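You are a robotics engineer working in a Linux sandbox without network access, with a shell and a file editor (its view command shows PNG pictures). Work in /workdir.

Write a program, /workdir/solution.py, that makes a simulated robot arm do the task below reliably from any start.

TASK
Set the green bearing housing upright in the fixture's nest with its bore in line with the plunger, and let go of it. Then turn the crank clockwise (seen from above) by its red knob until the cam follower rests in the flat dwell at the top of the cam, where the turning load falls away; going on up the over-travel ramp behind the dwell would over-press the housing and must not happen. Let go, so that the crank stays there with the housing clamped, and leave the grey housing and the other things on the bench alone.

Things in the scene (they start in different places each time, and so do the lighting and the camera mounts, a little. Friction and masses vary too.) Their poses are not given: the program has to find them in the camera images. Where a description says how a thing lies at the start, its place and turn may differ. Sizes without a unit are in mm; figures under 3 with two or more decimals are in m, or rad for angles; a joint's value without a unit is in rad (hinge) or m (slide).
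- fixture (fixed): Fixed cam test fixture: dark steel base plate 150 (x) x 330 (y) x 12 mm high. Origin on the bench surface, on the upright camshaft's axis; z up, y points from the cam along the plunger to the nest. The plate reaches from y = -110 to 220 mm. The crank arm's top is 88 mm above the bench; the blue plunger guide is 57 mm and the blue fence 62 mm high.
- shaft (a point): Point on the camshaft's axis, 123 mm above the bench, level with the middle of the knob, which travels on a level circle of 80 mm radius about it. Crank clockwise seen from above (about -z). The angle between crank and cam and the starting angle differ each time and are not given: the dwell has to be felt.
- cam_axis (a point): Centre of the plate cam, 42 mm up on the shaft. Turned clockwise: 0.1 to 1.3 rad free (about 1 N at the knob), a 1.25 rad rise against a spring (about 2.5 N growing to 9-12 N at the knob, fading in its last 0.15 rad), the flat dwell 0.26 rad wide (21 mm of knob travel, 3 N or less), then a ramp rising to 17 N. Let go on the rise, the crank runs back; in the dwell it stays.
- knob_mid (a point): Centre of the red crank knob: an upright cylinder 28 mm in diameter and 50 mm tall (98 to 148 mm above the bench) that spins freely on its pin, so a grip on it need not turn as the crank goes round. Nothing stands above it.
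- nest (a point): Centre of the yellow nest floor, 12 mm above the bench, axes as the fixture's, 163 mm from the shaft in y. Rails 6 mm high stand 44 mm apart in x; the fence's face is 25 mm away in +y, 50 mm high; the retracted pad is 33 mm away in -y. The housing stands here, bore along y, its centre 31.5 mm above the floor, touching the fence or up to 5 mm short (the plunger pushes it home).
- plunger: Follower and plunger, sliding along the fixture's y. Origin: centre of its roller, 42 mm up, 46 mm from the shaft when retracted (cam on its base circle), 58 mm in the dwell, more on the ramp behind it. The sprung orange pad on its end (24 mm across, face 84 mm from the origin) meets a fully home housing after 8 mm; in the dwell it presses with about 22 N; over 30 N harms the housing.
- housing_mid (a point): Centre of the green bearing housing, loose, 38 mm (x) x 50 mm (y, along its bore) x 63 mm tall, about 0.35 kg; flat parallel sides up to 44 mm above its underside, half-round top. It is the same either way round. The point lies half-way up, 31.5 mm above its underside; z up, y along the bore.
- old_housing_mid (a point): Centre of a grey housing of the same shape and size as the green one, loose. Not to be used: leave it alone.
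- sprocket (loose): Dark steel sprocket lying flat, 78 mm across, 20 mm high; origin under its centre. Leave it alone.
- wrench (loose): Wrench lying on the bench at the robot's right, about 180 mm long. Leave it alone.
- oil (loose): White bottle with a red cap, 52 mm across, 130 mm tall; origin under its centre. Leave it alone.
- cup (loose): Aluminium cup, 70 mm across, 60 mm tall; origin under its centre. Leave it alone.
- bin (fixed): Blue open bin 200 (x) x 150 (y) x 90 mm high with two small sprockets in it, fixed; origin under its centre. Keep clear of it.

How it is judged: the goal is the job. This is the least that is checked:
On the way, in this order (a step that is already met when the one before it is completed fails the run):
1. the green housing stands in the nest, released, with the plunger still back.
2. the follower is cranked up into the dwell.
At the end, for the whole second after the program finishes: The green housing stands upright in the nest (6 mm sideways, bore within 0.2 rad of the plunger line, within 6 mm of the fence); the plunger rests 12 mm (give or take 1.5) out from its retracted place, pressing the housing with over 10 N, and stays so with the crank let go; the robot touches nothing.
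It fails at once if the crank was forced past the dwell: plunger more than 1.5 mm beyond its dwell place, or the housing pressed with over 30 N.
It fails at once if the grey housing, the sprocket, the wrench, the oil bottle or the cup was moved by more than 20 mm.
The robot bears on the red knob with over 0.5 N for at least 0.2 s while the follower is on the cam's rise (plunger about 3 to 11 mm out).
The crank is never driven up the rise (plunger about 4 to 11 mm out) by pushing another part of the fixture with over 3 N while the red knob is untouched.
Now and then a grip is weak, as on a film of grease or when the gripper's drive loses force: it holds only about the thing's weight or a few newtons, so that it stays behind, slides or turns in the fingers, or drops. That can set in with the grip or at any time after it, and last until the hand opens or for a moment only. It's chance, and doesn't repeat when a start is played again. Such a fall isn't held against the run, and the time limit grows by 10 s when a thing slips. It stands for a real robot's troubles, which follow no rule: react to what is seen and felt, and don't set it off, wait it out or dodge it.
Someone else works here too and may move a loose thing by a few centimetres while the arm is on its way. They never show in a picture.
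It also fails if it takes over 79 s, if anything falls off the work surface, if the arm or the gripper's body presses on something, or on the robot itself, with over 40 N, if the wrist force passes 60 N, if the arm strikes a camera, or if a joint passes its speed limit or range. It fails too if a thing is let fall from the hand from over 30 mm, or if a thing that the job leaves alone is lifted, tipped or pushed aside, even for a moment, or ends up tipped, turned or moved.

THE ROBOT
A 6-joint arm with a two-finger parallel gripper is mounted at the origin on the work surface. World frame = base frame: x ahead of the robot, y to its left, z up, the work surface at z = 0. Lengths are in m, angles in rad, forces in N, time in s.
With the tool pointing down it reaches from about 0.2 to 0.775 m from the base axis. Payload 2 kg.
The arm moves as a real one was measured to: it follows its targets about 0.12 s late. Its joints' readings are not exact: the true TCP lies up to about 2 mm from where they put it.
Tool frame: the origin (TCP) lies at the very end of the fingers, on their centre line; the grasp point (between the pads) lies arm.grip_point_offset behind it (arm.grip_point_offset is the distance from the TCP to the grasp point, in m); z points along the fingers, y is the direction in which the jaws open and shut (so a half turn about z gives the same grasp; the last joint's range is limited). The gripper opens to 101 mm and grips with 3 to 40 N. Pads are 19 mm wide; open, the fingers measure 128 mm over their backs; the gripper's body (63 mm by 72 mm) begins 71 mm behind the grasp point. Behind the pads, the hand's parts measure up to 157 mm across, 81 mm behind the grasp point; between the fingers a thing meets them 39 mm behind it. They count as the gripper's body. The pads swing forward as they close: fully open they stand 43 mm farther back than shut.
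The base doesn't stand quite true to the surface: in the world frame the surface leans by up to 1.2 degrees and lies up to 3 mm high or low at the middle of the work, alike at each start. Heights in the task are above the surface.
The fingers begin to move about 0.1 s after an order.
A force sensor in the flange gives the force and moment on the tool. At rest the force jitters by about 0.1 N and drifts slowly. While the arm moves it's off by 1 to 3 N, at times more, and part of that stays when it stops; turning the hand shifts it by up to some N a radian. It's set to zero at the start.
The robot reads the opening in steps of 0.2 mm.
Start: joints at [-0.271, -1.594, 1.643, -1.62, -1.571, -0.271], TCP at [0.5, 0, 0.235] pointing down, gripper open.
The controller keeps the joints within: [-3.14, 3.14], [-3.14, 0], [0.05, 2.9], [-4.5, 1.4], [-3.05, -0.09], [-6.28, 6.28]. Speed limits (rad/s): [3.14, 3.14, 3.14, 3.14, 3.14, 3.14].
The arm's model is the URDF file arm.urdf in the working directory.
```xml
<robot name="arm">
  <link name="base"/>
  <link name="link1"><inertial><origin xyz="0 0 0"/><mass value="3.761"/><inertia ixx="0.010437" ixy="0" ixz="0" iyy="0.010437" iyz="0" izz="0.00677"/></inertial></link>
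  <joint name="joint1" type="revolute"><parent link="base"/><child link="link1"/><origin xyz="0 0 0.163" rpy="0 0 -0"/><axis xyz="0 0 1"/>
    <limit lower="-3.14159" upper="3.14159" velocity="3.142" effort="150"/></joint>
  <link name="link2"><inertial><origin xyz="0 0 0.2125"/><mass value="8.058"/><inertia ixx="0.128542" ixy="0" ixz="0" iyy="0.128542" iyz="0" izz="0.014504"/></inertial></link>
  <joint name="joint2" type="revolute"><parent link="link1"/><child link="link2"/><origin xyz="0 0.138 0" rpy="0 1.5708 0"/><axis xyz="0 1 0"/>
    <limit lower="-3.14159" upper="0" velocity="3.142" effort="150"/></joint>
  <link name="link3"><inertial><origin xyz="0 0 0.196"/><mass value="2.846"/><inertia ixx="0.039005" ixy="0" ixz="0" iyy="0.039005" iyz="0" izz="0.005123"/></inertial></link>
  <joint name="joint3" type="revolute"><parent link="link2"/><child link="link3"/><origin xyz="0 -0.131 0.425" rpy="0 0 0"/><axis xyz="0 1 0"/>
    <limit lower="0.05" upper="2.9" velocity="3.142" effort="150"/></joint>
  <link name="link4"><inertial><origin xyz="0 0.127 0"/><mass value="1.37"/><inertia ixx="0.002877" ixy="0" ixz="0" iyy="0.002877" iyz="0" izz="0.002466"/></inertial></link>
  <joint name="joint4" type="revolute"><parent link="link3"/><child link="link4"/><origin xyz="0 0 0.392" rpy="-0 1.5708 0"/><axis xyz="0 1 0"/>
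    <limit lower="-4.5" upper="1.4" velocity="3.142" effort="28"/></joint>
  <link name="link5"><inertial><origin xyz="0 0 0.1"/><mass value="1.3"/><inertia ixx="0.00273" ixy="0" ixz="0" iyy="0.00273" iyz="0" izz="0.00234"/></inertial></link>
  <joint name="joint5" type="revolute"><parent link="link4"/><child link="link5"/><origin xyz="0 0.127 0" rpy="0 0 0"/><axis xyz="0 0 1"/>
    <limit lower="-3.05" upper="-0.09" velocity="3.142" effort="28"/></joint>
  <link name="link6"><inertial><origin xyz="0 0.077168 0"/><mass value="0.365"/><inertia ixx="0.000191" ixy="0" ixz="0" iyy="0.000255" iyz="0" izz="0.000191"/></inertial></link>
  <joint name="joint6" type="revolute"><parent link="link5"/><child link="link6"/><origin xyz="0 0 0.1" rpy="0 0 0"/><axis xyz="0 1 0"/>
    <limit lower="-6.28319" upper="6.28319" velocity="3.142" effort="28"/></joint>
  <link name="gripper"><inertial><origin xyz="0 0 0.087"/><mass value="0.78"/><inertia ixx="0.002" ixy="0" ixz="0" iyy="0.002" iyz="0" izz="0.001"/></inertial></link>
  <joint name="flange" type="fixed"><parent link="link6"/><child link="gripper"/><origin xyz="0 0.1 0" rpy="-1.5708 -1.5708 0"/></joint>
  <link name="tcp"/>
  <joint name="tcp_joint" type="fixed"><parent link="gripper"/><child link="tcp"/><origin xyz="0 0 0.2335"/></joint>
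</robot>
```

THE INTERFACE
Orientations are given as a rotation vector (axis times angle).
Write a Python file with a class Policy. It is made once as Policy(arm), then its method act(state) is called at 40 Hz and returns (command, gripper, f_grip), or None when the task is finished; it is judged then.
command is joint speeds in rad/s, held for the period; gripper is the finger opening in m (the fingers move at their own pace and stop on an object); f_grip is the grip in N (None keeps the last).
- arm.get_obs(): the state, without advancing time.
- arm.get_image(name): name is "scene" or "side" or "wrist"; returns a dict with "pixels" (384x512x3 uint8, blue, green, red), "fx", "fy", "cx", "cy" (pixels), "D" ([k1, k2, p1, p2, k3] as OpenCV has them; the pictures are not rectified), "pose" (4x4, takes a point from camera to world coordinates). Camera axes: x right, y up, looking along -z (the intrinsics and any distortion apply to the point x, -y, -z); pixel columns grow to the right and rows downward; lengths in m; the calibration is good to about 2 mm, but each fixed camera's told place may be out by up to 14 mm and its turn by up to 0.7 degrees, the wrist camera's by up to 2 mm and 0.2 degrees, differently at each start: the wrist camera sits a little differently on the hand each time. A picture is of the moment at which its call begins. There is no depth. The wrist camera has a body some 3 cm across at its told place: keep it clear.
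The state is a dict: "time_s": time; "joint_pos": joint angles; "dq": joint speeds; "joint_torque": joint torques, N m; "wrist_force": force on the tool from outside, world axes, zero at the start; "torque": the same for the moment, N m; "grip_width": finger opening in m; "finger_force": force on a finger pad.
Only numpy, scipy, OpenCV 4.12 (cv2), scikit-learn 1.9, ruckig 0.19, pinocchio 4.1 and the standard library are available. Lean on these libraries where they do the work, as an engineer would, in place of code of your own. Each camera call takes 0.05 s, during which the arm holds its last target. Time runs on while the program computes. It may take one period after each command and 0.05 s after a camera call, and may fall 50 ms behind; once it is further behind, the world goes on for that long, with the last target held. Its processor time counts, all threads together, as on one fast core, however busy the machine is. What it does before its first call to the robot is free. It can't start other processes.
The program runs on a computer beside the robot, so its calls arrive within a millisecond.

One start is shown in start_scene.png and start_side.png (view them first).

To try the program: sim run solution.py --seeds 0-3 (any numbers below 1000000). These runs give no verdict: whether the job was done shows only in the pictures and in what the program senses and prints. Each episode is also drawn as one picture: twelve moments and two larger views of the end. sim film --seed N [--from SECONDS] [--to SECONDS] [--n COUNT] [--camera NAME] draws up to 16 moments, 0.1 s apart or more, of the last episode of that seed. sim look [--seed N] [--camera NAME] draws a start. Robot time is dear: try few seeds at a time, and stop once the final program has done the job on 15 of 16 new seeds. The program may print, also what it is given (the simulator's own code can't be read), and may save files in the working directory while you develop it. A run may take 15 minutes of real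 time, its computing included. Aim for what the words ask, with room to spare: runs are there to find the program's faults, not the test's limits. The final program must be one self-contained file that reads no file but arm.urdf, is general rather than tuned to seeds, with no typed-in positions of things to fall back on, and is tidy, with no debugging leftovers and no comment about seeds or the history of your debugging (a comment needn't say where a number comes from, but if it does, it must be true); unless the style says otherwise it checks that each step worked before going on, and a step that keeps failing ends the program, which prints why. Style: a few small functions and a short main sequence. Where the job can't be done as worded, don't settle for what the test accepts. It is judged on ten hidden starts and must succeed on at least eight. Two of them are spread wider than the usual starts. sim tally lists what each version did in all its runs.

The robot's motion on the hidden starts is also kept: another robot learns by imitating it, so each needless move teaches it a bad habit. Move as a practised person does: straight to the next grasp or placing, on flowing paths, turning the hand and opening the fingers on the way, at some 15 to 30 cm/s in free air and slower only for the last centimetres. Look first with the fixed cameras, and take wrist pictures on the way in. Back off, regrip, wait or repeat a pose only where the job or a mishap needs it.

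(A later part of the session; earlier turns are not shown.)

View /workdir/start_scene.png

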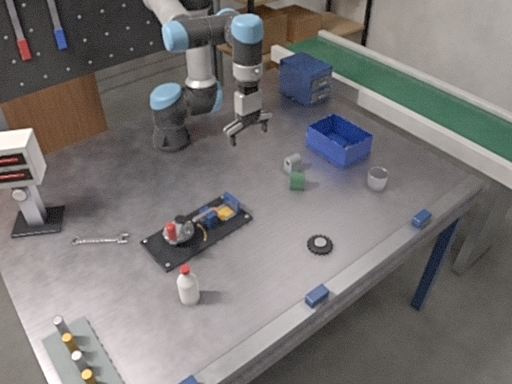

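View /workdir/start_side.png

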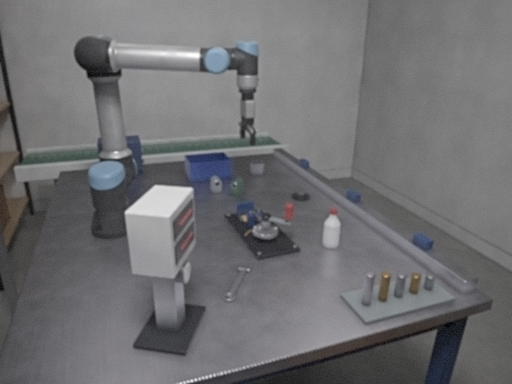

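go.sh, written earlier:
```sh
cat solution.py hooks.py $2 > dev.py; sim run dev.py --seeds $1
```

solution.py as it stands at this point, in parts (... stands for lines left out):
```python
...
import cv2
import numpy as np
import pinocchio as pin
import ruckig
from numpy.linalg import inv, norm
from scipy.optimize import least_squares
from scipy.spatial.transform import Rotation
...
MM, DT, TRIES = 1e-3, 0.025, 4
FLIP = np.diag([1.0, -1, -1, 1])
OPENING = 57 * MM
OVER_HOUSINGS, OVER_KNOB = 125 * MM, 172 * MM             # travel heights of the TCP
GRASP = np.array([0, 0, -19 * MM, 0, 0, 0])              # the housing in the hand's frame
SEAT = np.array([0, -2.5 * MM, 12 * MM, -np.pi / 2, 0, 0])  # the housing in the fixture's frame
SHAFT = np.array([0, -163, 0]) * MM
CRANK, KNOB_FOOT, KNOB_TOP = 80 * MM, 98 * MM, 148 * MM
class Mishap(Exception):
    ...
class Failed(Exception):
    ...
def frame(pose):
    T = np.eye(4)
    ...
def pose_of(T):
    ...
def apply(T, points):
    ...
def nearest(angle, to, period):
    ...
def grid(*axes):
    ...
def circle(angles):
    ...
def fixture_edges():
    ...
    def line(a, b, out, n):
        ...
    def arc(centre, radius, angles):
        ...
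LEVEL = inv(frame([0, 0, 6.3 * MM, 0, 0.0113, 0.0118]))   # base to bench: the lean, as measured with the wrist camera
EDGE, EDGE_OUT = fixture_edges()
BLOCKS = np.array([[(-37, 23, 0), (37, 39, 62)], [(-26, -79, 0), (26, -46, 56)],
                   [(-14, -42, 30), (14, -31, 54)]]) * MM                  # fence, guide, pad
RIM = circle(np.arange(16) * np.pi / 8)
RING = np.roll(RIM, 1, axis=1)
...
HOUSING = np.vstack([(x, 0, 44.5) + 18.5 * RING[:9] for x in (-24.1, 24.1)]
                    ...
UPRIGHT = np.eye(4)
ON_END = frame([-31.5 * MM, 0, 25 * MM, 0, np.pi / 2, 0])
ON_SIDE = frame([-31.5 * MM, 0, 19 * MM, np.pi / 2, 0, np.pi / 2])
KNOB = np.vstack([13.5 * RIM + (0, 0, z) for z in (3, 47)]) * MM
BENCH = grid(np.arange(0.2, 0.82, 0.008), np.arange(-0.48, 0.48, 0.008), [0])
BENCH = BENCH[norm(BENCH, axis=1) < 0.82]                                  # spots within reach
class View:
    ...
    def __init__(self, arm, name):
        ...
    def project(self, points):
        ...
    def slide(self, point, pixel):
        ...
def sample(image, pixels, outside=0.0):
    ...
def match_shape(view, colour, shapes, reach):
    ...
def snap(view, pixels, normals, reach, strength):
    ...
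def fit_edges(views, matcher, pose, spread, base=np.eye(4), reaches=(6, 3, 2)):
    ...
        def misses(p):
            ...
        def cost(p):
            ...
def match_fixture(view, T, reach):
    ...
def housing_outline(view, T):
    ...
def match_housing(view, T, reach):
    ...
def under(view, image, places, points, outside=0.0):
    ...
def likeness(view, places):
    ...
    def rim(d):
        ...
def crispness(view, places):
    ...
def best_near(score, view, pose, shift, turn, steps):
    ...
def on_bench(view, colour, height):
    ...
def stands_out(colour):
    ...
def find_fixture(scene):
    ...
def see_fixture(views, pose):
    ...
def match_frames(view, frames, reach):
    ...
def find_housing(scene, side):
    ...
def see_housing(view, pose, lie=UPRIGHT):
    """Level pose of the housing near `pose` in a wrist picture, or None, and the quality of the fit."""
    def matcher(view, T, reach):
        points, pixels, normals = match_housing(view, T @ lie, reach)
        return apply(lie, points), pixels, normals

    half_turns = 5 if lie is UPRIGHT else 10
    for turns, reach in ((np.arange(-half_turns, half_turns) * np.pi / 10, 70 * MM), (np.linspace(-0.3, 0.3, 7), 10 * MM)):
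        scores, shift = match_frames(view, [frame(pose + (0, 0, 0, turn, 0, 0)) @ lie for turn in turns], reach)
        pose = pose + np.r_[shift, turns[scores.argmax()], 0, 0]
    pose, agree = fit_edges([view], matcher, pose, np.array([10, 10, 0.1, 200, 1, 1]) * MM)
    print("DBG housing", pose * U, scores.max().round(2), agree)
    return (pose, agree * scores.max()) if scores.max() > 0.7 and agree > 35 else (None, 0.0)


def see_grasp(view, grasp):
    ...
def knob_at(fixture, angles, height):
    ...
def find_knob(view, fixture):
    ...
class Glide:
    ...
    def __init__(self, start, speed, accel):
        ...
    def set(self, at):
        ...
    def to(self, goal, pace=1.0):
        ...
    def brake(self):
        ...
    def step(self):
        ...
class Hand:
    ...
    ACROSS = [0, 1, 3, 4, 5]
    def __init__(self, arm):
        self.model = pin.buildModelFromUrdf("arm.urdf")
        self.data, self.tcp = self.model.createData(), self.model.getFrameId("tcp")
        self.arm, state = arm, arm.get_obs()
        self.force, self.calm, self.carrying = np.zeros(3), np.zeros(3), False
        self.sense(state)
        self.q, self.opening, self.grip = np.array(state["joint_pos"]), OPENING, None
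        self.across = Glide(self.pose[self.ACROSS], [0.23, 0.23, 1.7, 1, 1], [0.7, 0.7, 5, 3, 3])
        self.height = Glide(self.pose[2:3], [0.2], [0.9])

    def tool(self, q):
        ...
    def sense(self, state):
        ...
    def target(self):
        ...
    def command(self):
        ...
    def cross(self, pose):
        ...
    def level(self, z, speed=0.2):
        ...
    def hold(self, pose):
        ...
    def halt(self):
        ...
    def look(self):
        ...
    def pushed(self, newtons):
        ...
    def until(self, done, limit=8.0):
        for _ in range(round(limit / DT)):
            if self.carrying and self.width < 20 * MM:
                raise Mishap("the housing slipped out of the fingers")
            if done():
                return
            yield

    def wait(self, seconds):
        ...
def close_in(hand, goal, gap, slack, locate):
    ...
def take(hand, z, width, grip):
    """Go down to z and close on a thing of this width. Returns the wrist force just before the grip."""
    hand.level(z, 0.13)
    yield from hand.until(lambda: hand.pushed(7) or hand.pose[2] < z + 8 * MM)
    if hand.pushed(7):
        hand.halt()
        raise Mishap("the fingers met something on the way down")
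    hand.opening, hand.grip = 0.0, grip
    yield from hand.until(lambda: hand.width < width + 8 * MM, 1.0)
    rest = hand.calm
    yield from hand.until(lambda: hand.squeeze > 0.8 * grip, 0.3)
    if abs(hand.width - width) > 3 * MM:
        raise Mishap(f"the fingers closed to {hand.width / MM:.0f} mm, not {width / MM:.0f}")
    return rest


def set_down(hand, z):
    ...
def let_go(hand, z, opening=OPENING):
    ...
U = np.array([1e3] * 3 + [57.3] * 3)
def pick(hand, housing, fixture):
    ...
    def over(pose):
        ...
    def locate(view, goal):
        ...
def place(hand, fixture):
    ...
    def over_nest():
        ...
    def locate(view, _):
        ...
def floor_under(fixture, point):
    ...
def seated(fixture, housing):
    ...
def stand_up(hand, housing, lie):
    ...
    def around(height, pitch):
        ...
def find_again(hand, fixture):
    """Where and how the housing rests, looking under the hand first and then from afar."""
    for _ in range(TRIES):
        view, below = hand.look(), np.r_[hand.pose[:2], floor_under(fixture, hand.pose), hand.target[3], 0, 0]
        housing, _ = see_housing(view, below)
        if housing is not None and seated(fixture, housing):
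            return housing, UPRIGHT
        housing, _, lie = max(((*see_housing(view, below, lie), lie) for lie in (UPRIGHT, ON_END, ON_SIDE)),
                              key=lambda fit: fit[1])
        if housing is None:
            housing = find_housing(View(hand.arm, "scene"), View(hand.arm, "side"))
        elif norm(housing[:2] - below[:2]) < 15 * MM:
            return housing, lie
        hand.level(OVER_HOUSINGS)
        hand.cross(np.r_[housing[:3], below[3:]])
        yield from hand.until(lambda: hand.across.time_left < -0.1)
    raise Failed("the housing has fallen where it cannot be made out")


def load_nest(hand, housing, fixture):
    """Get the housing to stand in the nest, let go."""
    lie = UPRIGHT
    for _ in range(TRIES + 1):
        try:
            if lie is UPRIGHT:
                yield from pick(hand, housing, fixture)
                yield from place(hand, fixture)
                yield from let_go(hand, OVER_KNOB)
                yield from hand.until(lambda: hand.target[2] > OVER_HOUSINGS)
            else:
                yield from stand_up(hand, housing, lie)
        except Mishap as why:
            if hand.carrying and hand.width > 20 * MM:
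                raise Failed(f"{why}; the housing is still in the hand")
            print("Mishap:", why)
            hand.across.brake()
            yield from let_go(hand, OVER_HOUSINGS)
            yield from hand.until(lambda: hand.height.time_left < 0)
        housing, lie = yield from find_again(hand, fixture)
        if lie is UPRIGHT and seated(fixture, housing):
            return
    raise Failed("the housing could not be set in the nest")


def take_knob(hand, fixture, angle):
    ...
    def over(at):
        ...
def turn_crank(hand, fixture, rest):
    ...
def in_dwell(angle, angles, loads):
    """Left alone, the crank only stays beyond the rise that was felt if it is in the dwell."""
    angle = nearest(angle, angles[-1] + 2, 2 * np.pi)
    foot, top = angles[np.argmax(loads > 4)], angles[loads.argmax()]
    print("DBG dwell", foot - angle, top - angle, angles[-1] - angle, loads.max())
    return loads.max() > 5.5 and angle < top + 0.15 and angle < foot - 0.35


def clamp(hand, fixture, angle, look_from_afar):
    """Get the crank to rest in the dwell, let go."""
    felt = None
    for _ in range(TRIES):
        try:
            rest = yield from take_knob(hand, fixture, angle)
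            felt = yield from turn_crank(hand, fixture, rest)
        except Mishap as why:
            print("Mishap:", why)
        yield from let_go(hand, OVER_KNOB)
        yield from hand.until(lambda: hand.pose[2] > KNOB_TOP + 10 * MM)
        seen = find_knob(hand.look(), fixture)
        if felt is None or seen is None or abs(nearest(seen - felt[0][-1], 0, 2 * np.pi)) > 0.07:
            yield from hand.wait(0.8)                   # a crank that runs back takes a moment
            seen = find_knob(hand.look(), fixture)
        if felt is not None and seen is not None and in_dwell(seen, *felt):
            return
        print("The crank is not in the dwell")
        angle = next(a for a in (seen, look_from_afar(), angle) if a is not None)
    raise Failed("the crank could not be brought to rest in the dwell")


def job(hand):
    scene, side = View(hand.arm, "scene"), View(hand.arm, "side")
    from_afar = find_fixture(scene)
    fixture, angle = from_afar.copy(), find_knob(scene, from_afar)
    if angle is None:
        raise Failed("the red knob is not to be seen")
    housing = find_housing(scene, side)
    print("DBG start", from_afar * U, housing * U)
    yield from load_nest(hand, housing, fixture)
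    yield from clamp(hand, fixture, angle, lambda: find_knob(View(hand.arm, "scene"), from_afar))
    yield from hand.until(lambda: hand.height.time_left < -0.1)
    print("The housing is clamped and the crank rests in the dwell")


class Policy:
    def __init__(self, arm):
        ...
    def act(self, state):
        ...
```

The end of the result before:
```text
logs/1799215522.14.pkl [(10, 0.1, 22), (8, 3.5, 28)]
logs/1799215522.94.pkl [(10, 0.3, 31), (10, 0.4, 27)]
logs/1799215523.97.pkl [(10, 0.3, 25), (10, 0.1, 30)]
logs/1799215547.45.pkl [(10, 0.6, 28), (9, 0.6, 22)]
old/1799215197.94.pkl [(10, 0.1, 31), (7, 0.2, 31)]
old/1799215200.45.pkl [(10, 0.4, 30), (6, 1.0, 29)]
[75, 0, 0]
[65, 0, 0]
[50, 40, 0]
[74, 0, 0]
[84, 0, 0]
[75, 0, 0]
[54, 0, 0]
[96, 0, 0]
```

```bash
cd /workdir; python3 - <<'E'
s=open('solution.py').read()
a='''            housing = find_housing(View(hand.arm, "scene"), View(hand.arm, "side"))
        elif norm(housing[:2] - below[:2]) < 15 * MM:
            return housing, lie
        hand.level(OVER_HOUSINGS)
'''
b='''            housing = find_housing(View(hand.arm, "scene"), View(hand.arm, "side"))
            hand.level(OVER_KNOB)
        elif norm(housing[:2] - below[:2]) < 20 * MM:
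            return housing, lie
'''
assert a in s; open('solution.py','w').write(s.replace(a,b))
E
cat > inj_drop.py <<'E'
Base2=Policy
class Policy(Base2):
    n=None
    def act(s,st):
        r=super().act(st); h=s.hand
        if s.n is None and h.carrying and h.pose[2]>.115 and .1<h.across.time_left<0.95: s.n=5; builtins.print('INJECT drop',st['time_s'])
        if s.n and r is not None: s.n-=1; return r[0],.043,r[2]
        return r
E
mv logs/* old/; bash go.sh 8-11 inj_drop.py | grep -v "drawn\|DBG knob\|DBG grasp"
```

```text
seed 8: ran (28.48 s, 0.13 s of it while the program computed)
  peaks (forces smoothed over 0.04 s; joint_speed as a share of its limit): {'wrist_N': 16.03, 'joint_speed': 0.67}; upsets: ['housing was moved 16 mm at 1.0 s']
  printed:
    0.00 DBG start [530.   -5.    0.   10.8   0.    0. ] [609.9  175.27   0.   105.01   0.     0.  ]
    1.02 DBG housing [594.1  198.7   -0.01 -83.19  -0.    -0.01] 0.78 24
    1.40 DBG housing [591.19 211.46   0.01 -82.76  -0.02  -0.01] 0.9 93
    2.02 DBG housing [590.96 211.39   0.01 -82.81  -0.04   0.01] 0.92 93
    INJECT drop 3.875
    4.30 Mishap: the housing slipped out of the fingers
    4.75 DBG housing [503.2   81.69  12.01 -90.02   0.     0.  ] 0.84 31
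    4.75 DBG housing [503.2   81.69  12.01 -90.02   0.     0.  ] 0.84 31
    4.75 DBG housing [502.62  85.82  12.   -88.05   0.     0.  ] 0.81 24
    4.75 DBG housing [499.02 100.69  11.98 -80.68   0.     0.  ] 0.75 25
    5.80 DBG housing [491.73 104.63  -0.   -17.76   0.    -0.  ] 0.77 45
    5.80 DBG seat -17.06006000533544 114.85386790025696 -28.55592071936593
    5.80 DBG housing [491.73 104.63  -0.   -17.76   0.    -0.  ] 0.77 45
    5.80 DBG housing [ 485.56  106.19   -0.02 -197.3    -0.02    0.  ] 0.79 82
    5.80 DBG housing [ 481.12  111.33   -0.01 -213.5     0.     -0.  ] 0.73 17
    6.65 DBG housing [ 495.     92.73   -0.   -106.61   -0.     -0.01] 0.78 26
    6.65 DBG housing [ 495.     92.73   -0.   -106.61   -0.     -0.01] 0.78 26
    6.65 DBG housing [ 485.76  105.87   -0.01 -197.41   -0.03   -0.01] 0.79 79
    6.65 DBG housing [ 484.53  103.7     0.01 -197.09    0.      0.  ] 0.74 23
    14.39 DBG housing [493.46 104.01  -0.   -18.02   0.01  -0.  ] 0.91 79
    14.39 DBG seat -15.474301648735644 113.9242142161929 -28.816269382055097
    14.39 DBG housing [493.46 104.01  -0.   -18.02   0.01  -0.  ] 0.91 79
    14.39 DBG housing [ 486.08  107.16   -0.02 -199.55    0.      0.  ] 0.85 30
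    14.39 DBG housing [ 479.9   102.6    -0.   -197.62   -0.     -0.  ] 0.8 28
    14.39 DBG seat -15.474301648735644 113.9242142161929 -28.816269382055097
    14.53 DBG housing [493.51 104.04  -0.   -18.    -0.01  -0.  ] 0.91 83
    15.03 DBG housing [493.63 104.03   0.01 -18.06  -0.02  -0.  ] 0.91 81
    17.18 DBG fixture [507.27   8.76   1.1    7.5    0.02   0.03] 50
    17.71 DBG fixture [507.41   9.33   1.9    7.85   0.02  -0.12] 88
    19.46 DBG touch -0.7285483590864436
    20.31 DBG housing [507.87   8.13  12.02 -81.21   0.01  -0.01] 0.9 53
    20.31 DBG seat 0.2971380124608958 -1.2743186930665729 -89.05866367946982
    20.31 DBG seat 0.2971380124608958 -1.2743186930665729 -89.05866367946982
    26.81 DBG dwell 1.2338358297466046 0.2653704731494808 0.016809918538500668 13.177012524807555
    27.08 The housing is clamped and the crank rests in the dwell
    log logs/1799215716.25.pkl
seed 9: ran (20.85 s)
  peaks (forces smoothed over 0.04 s; joint_speed as a share of its limit): {'wrist_N': 12.99, 'joint_speed': 0.54}; upsets: ['housing was moved 22 mm at 1.3 s']
  printed:
    0.00 DBG start [504.    72.     0.     7.36   0.     0.  ] [596.12 290.85   0.   165.01   0.     0.  ]
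    1.48 DBG housing [589.31 274.05   0.01  -2.22  -0.02   0.01] 0.91 45
    2.23 DBG housing [588.6  273.08   0.02  -2.22  -0.    -0.  ] 0.89 84
    INJECT drop 4.0
    4.42 Mishap: the housing slipped out of the fingers
    4.88 DBG housing [517.28 179.6   12.   -72.51   0.    -0.01] 0.29 18
    4.88 DBG housing [517.28 179.6   12.   -72.51   0.    -0.01] 0.29 18
    4.88 DBG housing [523.51 178.71  12.01 -89.81  -0.     0.01] 0.28 17
    4.88 DBG housing [ 526.59  190.19   12.   -100.05   -0.      0.  ] 0.24 10
    6.20 DBG housing [539.89 207.37   0.   -23.08  -0.01   0.  ] 0.94 46
    6.20 DBG seat 52.93247143918844 129.6609376414062 -30.442421992581913
    6.20 DBG housing [539.89 207.37   0.   -23.08  -0.01   0.  ] 0.94 46
    6.20 DBG housing [ 533.75  209.29   -0.   -203.16   -0.     -0.  ] 0.87 31
    6.20 DBG housing [ 532.74  207.62   -0.   -202.96    0.      0.  ] 0.82 27
    6.20 DBG seat 52.93247143918844 129.6609376414062 -30.442421992581913
    6.97 DBG housing [540.18 207.22   0.02 -22.39  -0.01  -0.01] 0.92 46
    7.50 DBG housing [540.35 206.79   0.06 -22.7   -0.04  -0.  ] 0.9 96
    9.62 DBG fixture [513.68  61.14   1.16   7.25  -0.    -0.01] 50
    10.10 DBG fixture [514.21  61.68   1.59   7.92   0.09  -0.08] 68
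    11.80 DBG touch 0.15282609832159566
    12.65 DBG housing [514.13  60.01  12.04 -80.83   0.     0.01] 0.9 46
    12.65 DBG seat -0.32452649016845303 -1.6591283542711464 -88.75540950722744
    12.65 DBG seat -0.32452649016845303 -1.6591283542711464 -88.75540950722744
    19.18 DBG dwell 1.2414561702376063 0.28680006114100953 0.01181695713469555 12.95073983523059
    19.45 The housing is clamped and the crank rests in the dwell
    log logs/1799215703.49.pkl
seed 10: ran (6.6 s, 0.05 s of it while the program computed)
  peaks (forces smoothed over 0.04 s; joint_speed as a share of its limit): {'wrist_N': 4.57, 'joint_speed': 0.66}
  printed:
    0.00 DBG start [563.    13.     0.   -11.55   0.     0.  ] [597.6  165.57   0.   105.01   0.     0.  ]
    1.02 DBG housing [596.6  142.05  -0.02 -80.34   0.     0.  ] 0.91 79
    1.75 DBG housing [597.05 141.5   -0.03 -80.3   -0.02   0.  ] 0.9 90
    INJECT drop 3.5
    3.83 DBG fixture [555.39   6.03  -0.15 -10.18   0.01  -0.02] 48
    3.83 DBG slid [  9.83   2.1  -48.73   0.01  -0.33  -0.  ] 18
    3.92 Mishap: the housing slipped out of the fingers
    5.00 DBG housing [579.99  83.95  12.   -94.14  -0.01   0.  ] 0.77 20
    5.00 DBG housing [579.99  83.95  12.   -94.14  -0.01   0.  ] 0.77 20
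    5.00 DBG housing [580.55  80.59  12.   -88.7    0.    -0.  ] 0.74 20
    5.00 DBG housing [ 578.33   81.83   12.   -102.25   -0.      0.  ] 0.62 25
    5.00 Giving up: the green housing is not to be seen
    log logs/1799215681.76.pkl
seed 11: ran (30.35 s, 0.05 s of it while the program computed)
  peaks (forces smoothed over 0.04 s; joint_speed as a share of its limit): {'wrist_N': 15.28, 'joint_speed': 0.53}
  printed:
    0.00 DBG start [602.   128.     0.   -10.41   0.     0.  ] [410.35 211.86   0.   120.01   0.     0.  ]
    1.15 DBG housing [416.1  229.73  -0.01 -85.27   0.    -0.01] 0.88 51
    1.93 DBG housing [416.66 229.64  -0.02 -84.6   -0.05   0.01] 0.91 81
    INJECT drop 3.675
    4.10 Mishap: the housing slipped out of the fingers
    4.55 DBG housing [ 631.53  204.04   12.   -195.53    0.     -0.  ] 0.01 5
    4.55 DBG housing [ 631.53  204.04   12.   -195.53    0.     -0.  ] 0.01 5
    4.55 DBG housing [627.25 207.01  12.     1.25  -0.    -0.  ] 0.01 4
    4.55 DBG housing [ 621.73  214.07   12.   -149.39    0.     -0.  ] 0.01 5
    5.90 DBG housing [ 453.76  171.88   -0.01 -158.83   -0.     -0.01] 0.86 41
    5.90 DBG seat -153.72856984817273 16.39087768199765 -148.42153633227733
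    5.90 DBG housing [ 453.76  171.88   -0.01 -158.83   -0.     -0.01] 0.86 41
    5.90 DBG housing [ 454.15  171.87   -0.01 -160.22    0.     -0.01] 0.89 43
    5.90 DBG housing [ 459.31  172.68   -0.   -159.91    0.     -0.  ] 0.91 60
    6.60 DBG housing [ 452.74  172.61    0.   -159.48    0.01    0.  ] 0.84 32
    6.60 DBG housing [ 452.74  172.61    0.   -159.48    0.01    0.  ] 0.84 32
    6.60 DBG housing [ 453.78  172.49    0.01 -161.25   -0.      0.01] 0.88 30
    6.60 DBG housing [ 459.23  172.86   -0.02 -159.88    0.     -0.  ] 0.92 40
    14.45 DBG housing [ 473.76  178.52   -0.02 -250.5    -0.01   -0.04] 0.92 53
    14.45 DBG seat -135.25735383215525 26.52825821162069 119.93626242965085
    14.45 DBG housing [ 473.76  178.52   -0.02 -250.5    -0.01   -0.04] 0.92 53
    14.45 DBG housing [475.63 172.93  -0.03 -69.9   -0.     0.02] 0.86 48
    14.45 DBG housing [476.66 175.66  -0.01 -56.29   0.     0.  ] 0.85 16
    14.45 DBG seat -135.25735383215525 26.52825821162069 119.93626242965085
    15.62 DBG housing [471.47 179.27   0.   -69.73  -0.04   0.01] 0.93 82
    15.97 DBG housing [470.8  178.75  -0.   -70.01  -0.05   0.01] 0.91 84
    18.10 DBG fixture [620.68 137.88  -0.92 -14.97   0.07  -0.05] 34
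    18.60 DBG fixture [617.25 140.54   0.27 -13.67   0.07  -0.05] 53
    18.85 DBG fixture [617.05 140.46   0.26 -13.64   0.1   -0.02] 87
    20.55 DBG touch 0.5229743496458563
    21.40 DBG housing [ 616.77  139.43   12.03 -102.98   -0.01    0.01] 0.9 54
    21.40 DBG seat -0.040783871754768164 -1.0766006992337651 -89.34119909657188
    21.40 DBG seat -0.040783871754768164 -1.0766006992337651 -89.34119909657188
    28.68 DBG dwell 1.2189906610447543 0.29142468019855183 0.02804275350325014 13.534098434950142
    28.95 The housing is clamped and the crank rests in the dwell
    log logs/1799215718.07.pkl
4 run
```

```bash
cd /workdir; sim film --seed 11 --from 3.5 --to 15 --n 16 --camera scene; python3 - <<'E'
import pickle,cv2,numpy as np
ims=[]
for f,idx in (('1799215716.25',(3,4,5,6)),('1799215681.76',(2,3,4,4)),('1799215718.07',(2,3,4,5))):
    I=[i for i in pickle.load(open(f'logs/{f}.pkl','rb'))['images'] if i['name']=='wrist']; ims.append(np.hstack([I[k]['pixels'] for k in idx]))
cv2.imwrite('m.png',np.vstack(ims))
E
ls -t pics | head -1
```

View /workdir/m.png

```text
picture: /workdir/pics/part_0_11.png
part_0_11.png
```

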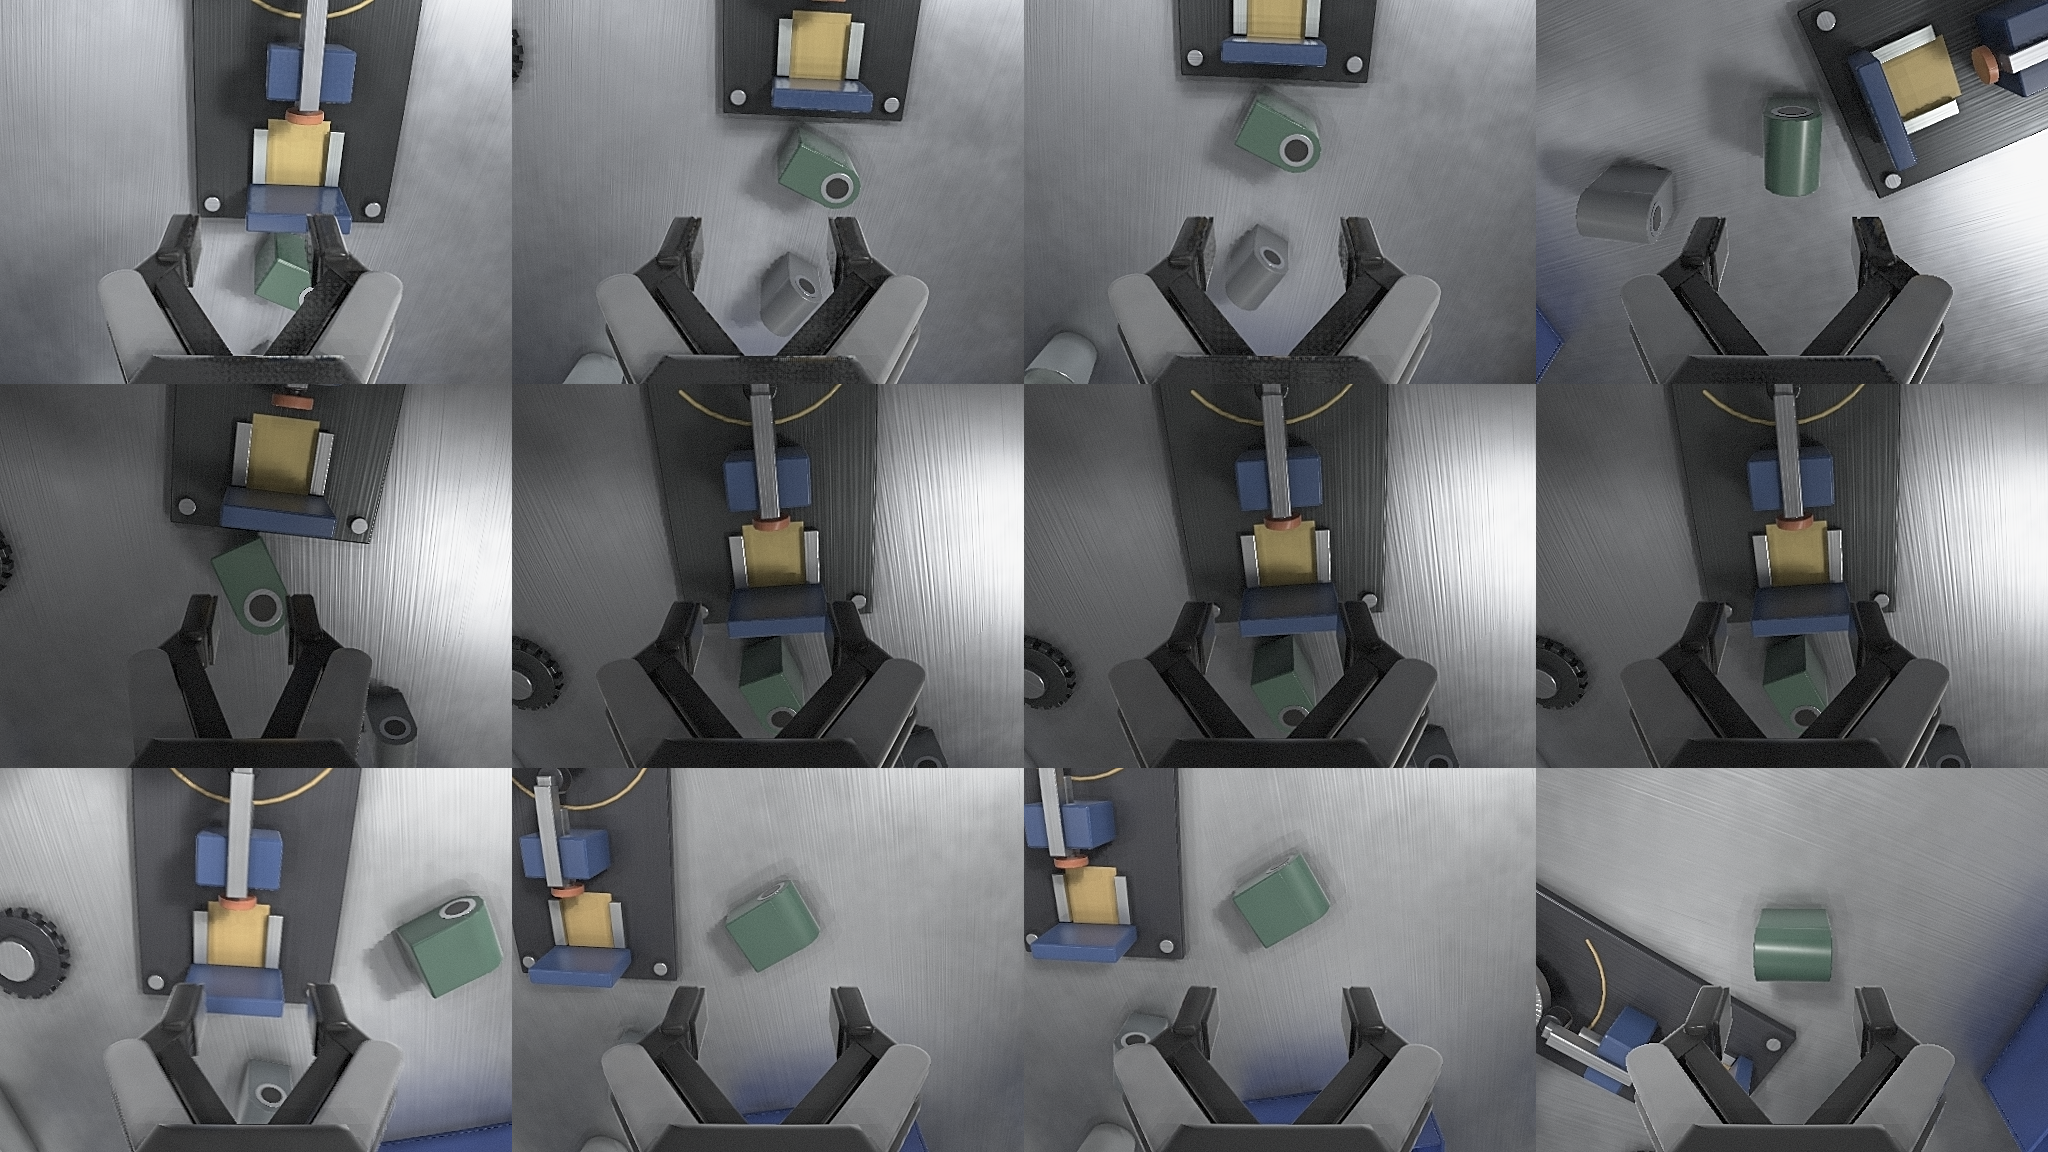

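```bash
cd /workdir; python3 - <<'E'
s=open('solution.py').read()
def rep(a,b):
    global s
    assert s.count(a)==1,a
    s=s.replace(a,b)
def between(a,b,new):
    global s
    i=s.index(a); j=s.index(b,i) if b else len(s); s=s[:i]+new+s[j:]
between("    def brake","    def step","")
rep("    return (pose, agree * scores.max()) if scores.max() > 0.7 and agree > 35 else (None, 0.0)","    return (pose, agree * scores.max() ** 3) if scores.max() > 0.7 and agree * scores.max() > 28 else (None, 0.0)")
rep("            hand.across.brake()\n","            if hand.carrying:\n                hand.cross(hand.last_held)\n")
rep("            yield from hand.until(lambda: hand.height.time_left < 0)\n        housing","            yield from hand.until(lambda: max(hand.height.time_left, hand.across.time_left) < 0)\n        housing")
rep('''            if self.carrying and self.width < 20 * MM:
''','''            if self.squeeze > 1:
                self.last_held = self.target
            if self.carrying and self.width < 20 * MM:
''')
rep("np.zeros(3), np.zeros(3), False\n","np.zeros(3), np.zeros(3), False\n        self.last_held = None\n")
rep('''    if abs(hand.width - width) > 3 * MM:
        raise Mishap(f"the fingers closed to {hand.width / MM:.0f} mm, not {width / MM:.0f}")''','''    if abs(hand.width - width) > 3 * MM or hand.squeeze < 0.5 * grip:
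        raise Mishap(f"the fingers closed to {hand.width / MM:.0f} mm with {hand.squeeze:.0f} N")''')
rep("hand.squeeze > 0.8 * grip, 0.3)","hand.squeeze > 0.8 * grip, 0.5)")
between("        seen = find_knob(hand.look(), fixture)\n        if felt is None","    raise Failed(\"the crank could",'''        angle = find_knob(hand.look(), fixture)
        if felt is None or angle is None or abs(nearest(angle - felt[0][-1], 0, 2 * np.pi)) > 0.07:
            yield from hand.wait(0.8)                   # a crank that runs back takes a moment
            angle = find_knob(hand.look(), fixture) or find_knob(View(hand.arm, "scene"), from_afar)
        if angle is None:
            raise Failed("the red knob is not to be seen")
        if felt is not None and in_dwell(angle, *felt):
            return
        print("The crank is not in the dwell")
''')
rep("angle, look_from_afar):","angle, from_afar):")
rep('lambda: find_knob(View(hand.arm, "scene"), from_afar))','from_afar)')
open('solution.py','w').write(s)
E
cat > inj_knob.py <<'E'
Base2=Policy
class Policy(Base2):
    n=0
    def act(s,st):
        r=super().act(st); h=s.hand
        if s.n==0 and LOG['cr'] and LOG['cr'][-1][3]>LOAD: s.n=1; builtins.print('INJECT',st['time_s'])
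        if s.n==1 and h.opening>0: s.n=2
        if s.n==1 and r is not None: return ACT(r)
        return r
E
mv logs/* old/; (echo "LOAD=4;ACT=lambda r:(r[0],0.,3.)"; cat inj_knob.py) > i1.py;  (echo "LOAD=10;ACT=lambda r:(r[0],.05,r[2])"; cat inj_knob.py) > i2.py
(bash go.sh 12-13 i1.py; bash go.sh 14 i2.py; bash go.sh 10 inj_drop.py) | grep -v "drawn\|DBG grasp"
```

```text
seed 12: ran (22.57 s)
  peaks (forces smoothed over 0.04 s; joint_speed as a share of its limit): {'wrist_N': 14.51, 'joint_speed': 0.43}
  printed:
    0.00 DBG knob 0.6053972 [0.93] 0.07638690056507677 -1.144096799248399
    0.00 DBG start [592.    37.     0.    -8.11   0.     0.  ] [646.24 236.21   0.   150.01   0.     0.  ]
    1.25 DBG housing [616.02 277.91  -0.02   8.92  -0.01   0.02] 0.87 50
    2.17 DBG housing [615.13 277.78  -0.01   9.06  -0.03   0.  ] 0.91 79
    4.83 DBG fixture [578.92  46.07   1.17  -9.59  -0.04  -0.05] 52
    5.38 DBG fixture [578.96  45.67   1.82  -9.45  -0.03  -0.01] 82
    7.03 DBG touch 1.159450664842139
    7.83 DBG housing [578.82  44.65  12.08 -99.28   0.01  -0.  ] 0.9 65
    7.83 DBG seat 0.03614880781321883 -1.0402338333681815 -89.83340863573912
    7.83 DBG seat 0.03614880781321883 -1.0402338333681815 -89.83340863573912
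    9.07 DBG knob 0.6222293 [0.94] 0.08152687916502611 -1.098489534536972
    9.45 DBG knob 0.52906275 [0.95] 0.0799728182809175 -1.0990084168250596
    INJECT 11.85
    13.47 Stopped cranking at 12 N with the fingers 30 mm apart
    14.32 DBG knob 0.5748139 [0.95] 0.0808067055013074 -2.0305378510647314
    15.18 DBG knob 0.5174415 [0.94] 0.08123426008830524 -1.7945398513028727
    15.18 DBG dwell -0.3440140405165708 -1.260786642105346 -1.260786642105346 12.093378483415975
    15.18 The crank is not in the dwell
    15.78 DBG knob 0.57163805 [0.88] 0.07828276081001329 -1.7966059574950797
    16.07 DBG knob 0.5479663 [0.95] 0.08038684417609333 -1.7895768464504194
    20.90 DBG knob 0.47331104 [0.94] 0.08049757946419815 2.9286944632194687
    20.90 DBG dwell 1.236188505857514 0.28295411338478926 0.00331292380787529 12.76090603103722
    21.18 The housing is clamped and the crank rests in the dwell
    log logs/1799215823.33.pkl
seed 13: ran (24.97 s)
  peaks (forces smoothed over 0.04 s; joint_speed as a share of its limit): {'wrist_N': 15.36, 'joint_speed': 0.62}; upsets: ['housing was moved 32 mm at 0.6 s']
  printed:
    0.00 DBG knob 0.66287565 [0.85] 0.07184859982334901 -0.15099498650532933
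    0.00 DBG start [600.   -35.     0.    -6.39   0.     0.  ] [425.96 173.47   0.    45.     0.     0.  ]
    1.62 DBG housing [ 403.14  154.7     0.04 -148.4    -0.04    0.01] 0.92 64
    2.27 DBG housing [ 404.09  154.92    0.07 -148.43   -0.03   -0.  ] 0.9 81
    3.73 Mishap: the housing slipped out of the fingers
    4.22 DBG housing [ 403.5   155.76    0.03 -148.69   -0.03   -0.  ] 0.89 86
    4.22 DBG seat -216.51963098494042 167.69364819300685 -142.29326862936375
    4.22 DBG housing [ 403.5   155.76    0.03 -148.69   -0.03   -0.  ] 0.89 86
    4.22 DBG housing [ 401.44  155.26   -0.02 -151.25    0.     -0.  ] 0.85 33
    4.22 DBG housing [ 414.92  167.14   -0.   -329.45   -0.      0.  ] 0.79 13
    4.22 DBG seat -216.51963098494042 167.69364819300685 -142.29326862936375
    4.22 DBG housing [ 403.48  155.73    0.06 -148.6    -0.03   -0.  ] 0.9 87
    4.75 DBG housing [ 403.4   155.75    0.08 -148.54   -0.03   -0.  ] 0.9 86
    7.12 DBG fixture [599.28 -34.49   0.65  -6.97  -0.01  -0.08] 48
    7.58 DBG fixture [599.23 -34.5    0.73  -6.96   0.08  -0.07] 76
    9.28 DBG touch 0.42181115863510266
    10.12 DBG housing [598.79 -36.83  12.04 -96.02  -0.     0.  ] 0.89 55
    10.12 DBG seat -0.16617982866073966 -2.3769935912369697 -89.05863359415727
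    10.12 DBG seat -0.16617982866073966 -2.3769935912369697 -89.05863359415727
    11.10 DBG knob 0.5745061 [0.94] 0.08020490178210085 -0.193096643181857
    11.43 DBG knob 0.4976629 [0.95] 0.08023356277895763 -0.17818390970329107
    INJECT 14.175
    15.68 Stopped cranking at 10 N with the fingers 30 mm apart
    16.52 DBG knob 0.5894686 [0.94] 0.07994569799606435 -1.4378787478830202
    17.38 DBG knob 0.59780306 [0.94] 0.08041545199057827 -1.2208750172944605
    17.38 DBG dwell -0.3302245055540243 -1.1702975095285368 -1.1844234116184533 10.715681729291957
    17.38 The crank is not in the dwell
    18.20 DBG knob 0.5993543 [0.92] 0.07997153983000843 -1.2031532572124093
    18.50 DBG knob 0.5474334 [0.95] 0.07921730868145241 -1.2051132710510253
    23.30 DBG knob 0.48508224 [0.95] 0.07944635839725059 -2.771828572385648
    23.30 DBG dwell 1.216006028620902 0.2729616082850339 0.011392486004990321 12.727399979265789
    23.57 The housing is clamped and the crank rests in the dwell
    log logs/1799215839.66.pkl
2 run
seed 14: ran (21.42 s)
  peaks (forces smoothed over 0.04 s; joint_speed as a share of its limit): {'wrist_N': 23.78, 'joint_speed': 0.35}
  printed:
    0.00 DBG knob 0.67222947 [0.84] 0.07495179344652594 -1.300822534024302
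    0.00 DBG start [416.    24.     0.    13.09   0.     0.  ] [500.07 224.61   0.   150.01   0.     0.  ]
    1.20 DBG housing [515.49 211.56  -0.01 -19.37  -0.01   0.04] 0.93 34
    1.90 DBG housing [515.64 212.53   0.02 -20.04  -0.04  -0.  ] 0.92 83
    4.25 DBG fixture [427.32  18.26   0.84  10.03  -0.01  -0.12] 58
    4.75 DBG fixture [427.47  18.18   1.25  10.08  -0.04  -0.12] 88
    6.45 DBG touch 0.04477170236406869
    7.30 DBG housing [428.15  16.62  12.04 -79.73   0.    -0.01] 0.9 56
    7.30 DBG seat 0.4062805244343104 -1.6751687663785069 -89.81215387251025
    7.30 DBG seat 0.4062805244343104 -1.6751687663785069 -89.81215387251025
    8.47 DBG knob 0.4371083 [0.94] 0.08128260711904327 -1.1794240292026226
    8.97 DBG knob 0.46675077 [0.94] 0.08079286827084166 -1.1738984736039593
    INJECT 12.3
    12.45 Stopped cranking at 8 N with the fingers 32 mm apart
    14.00 DBG knob 0.6919928 [0.82] 0.07756760277029329 -1.6521902780918747
    14.00 DBG dwell -0.20609459013978348 -1.0016080619714558 -1.0343622763541427 10.351868800617849
    14.00 The crank is not in the dwell
    14.57 DBG knob 0.39083505 [0.94] 0.08161495616585225 -1.5182664094676623
    14.93 DBG knob 0.37377918 [0.94] 0.08096455186769407 -1.533392497646726
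    19.75 DBG knob 0.38385823 [0.95] 0.07751727283442071 -3.0919011164503067
    19.75 DBG dwell 1.2536288109334945 0.3108869011117097 0.008717627395839145 12.47153059053999
    20.02 The housing is clamped and the crank rests in the dwell
    log logs/1799215877.32.pkl
1 run
seed 10: ran (27.02 s)
  peaks (forces smoothed over 0.04 s; joint_speed as a share of its limit): {'wrist_N': 13.47, 'joint_speed': 0.66}
  printed:
    0.00 DBG knob 0.22273207 [0.92] 0.07363711918368046 -1.4227854714101924
    0.00 DBG start [563.    13.     0.   -11.55   0.     0.  ] [597.6  165.57   0.   105.01   0.     0.  ]
    1.02 DBG housing [596.6  142.05  -0.02 -80.34   0.     0.  ] 0.91 79
    1.75 DBG housing [597.05 141.5   -0.03 -80.3   -0.02   0.  ] 0.9 90
    INJECT drop 3.5
    3.83 DBG fixture [555.39   6.03  -0.15 -10.18   0.01  -0.02] 48
    3.83 DBG slid [  9.83   2.1  -48.73   0.01  -0.33  -0.  ] 18
    3.92 Mishap: the housing slipped out of the fingers
    5.00 DBG housing [584.3  113.37  -0.   -80.61  -0.     0.01] 0.79 50
    5.00 DBG seat 9.47935034146763 110.75679729358771 -70.43081724133788
    5.00 DBG housing [584.3  113.37  -0.   -80.61  -0.     0.01] 0.79 50
    5.00 DBG housing [ 582.8   117.94   -0.02 -261.6    -0.01   -0.03] 0.8 82
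    5.00 DBG housing [ 585.85  129.89   -0.01 -274.92   -0.     -0.  ] 0.74 13
    5.75 DBG housing [583.87 112.9    0.02 -81.21  -0.01   0.01] 0.79 44
    5.75 DBG seat 9.137192043222496 110.21583719429854 -71.03266167265822
    5.75 DBG housing [583.87 112.9    0.02 -81.21  -0.01   0.01] 0.79 44
    5.75 DBG housing [ 582.83  118.01   -0.02 -260.97   -0.02   -0.  ] 0.79 84
    5.75 DBG housing [578.4  122.44   0.   -79.54   0.     0.  ] 0.73 22
    12.93 DBG housing [586.56 108.08  -0.02 -81.33  -0.     0.  ] 0.91 76
    12.93 DBG seat 12.642977653543275 105.9462474990782 -71.15164937790729
    12.93 DBG housing [586.56 108.08  -0.02 -81.33  -0.     0.  ] 0.91 76
    12.93 DBG housing [ 585.83  115.08   -0.02 -261.03   -0.      0.  ] 0.84 30
    12.93 DBG housing [ 579.73  118.4     0.   -260.43    0.      0.  ] 0.8 25
    12.93 DBG seat 12.642977653543275 105.9462474990782 -71.15164937790729
    13.05 DBG housing [586.55 108.26  -0.05 -81.14  -0.     0.  ] 0.91 51
    13.50 DBG housing [586.39 107.94  -0.06 -81.38  -0.02  -0.  ] 0.9 88
    15.47 DBG fixture [555.4    6.16  -0.18 -10.26  -0.02  -0.13] 56
    15.93 DBG fixture [555.48   5.97   0.06 -10.18  -0.01  -0.  ] 88
    17.62 DBG touch -0.4748467894027941
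    18.48 DBG housing [ 554.97    3.11   12.06 -100.06   -0.01    0.  ] 0.87 59
    18.48 DBG seat 0.003867344895991387 -2.8972198487256517 -89.88404137251489
    18.48 DBG seat 0.003867344895991387 -2.8972198487256517 -89.88404137251489
    19.70 DBG knob 0.6505769 [0.95] 0.0830941363222906 -1.360775981892827
    20.00 DBG knob 0.63667005 [0.95] 0.08338145704041469 -1.3678735137166145
    25.35 DBG knob 0.58839995 [0.95] 0.07975292359581951 2.8882202454669823
    25.35 DBG dwell 1.2236968907910133 0.2690385791889236 -0.01022783675765293 12.109784164230067
    25.62 The housing is clamped and the crank rests in the dwell
    log logs/1799215922.63.pkl
1 run
```

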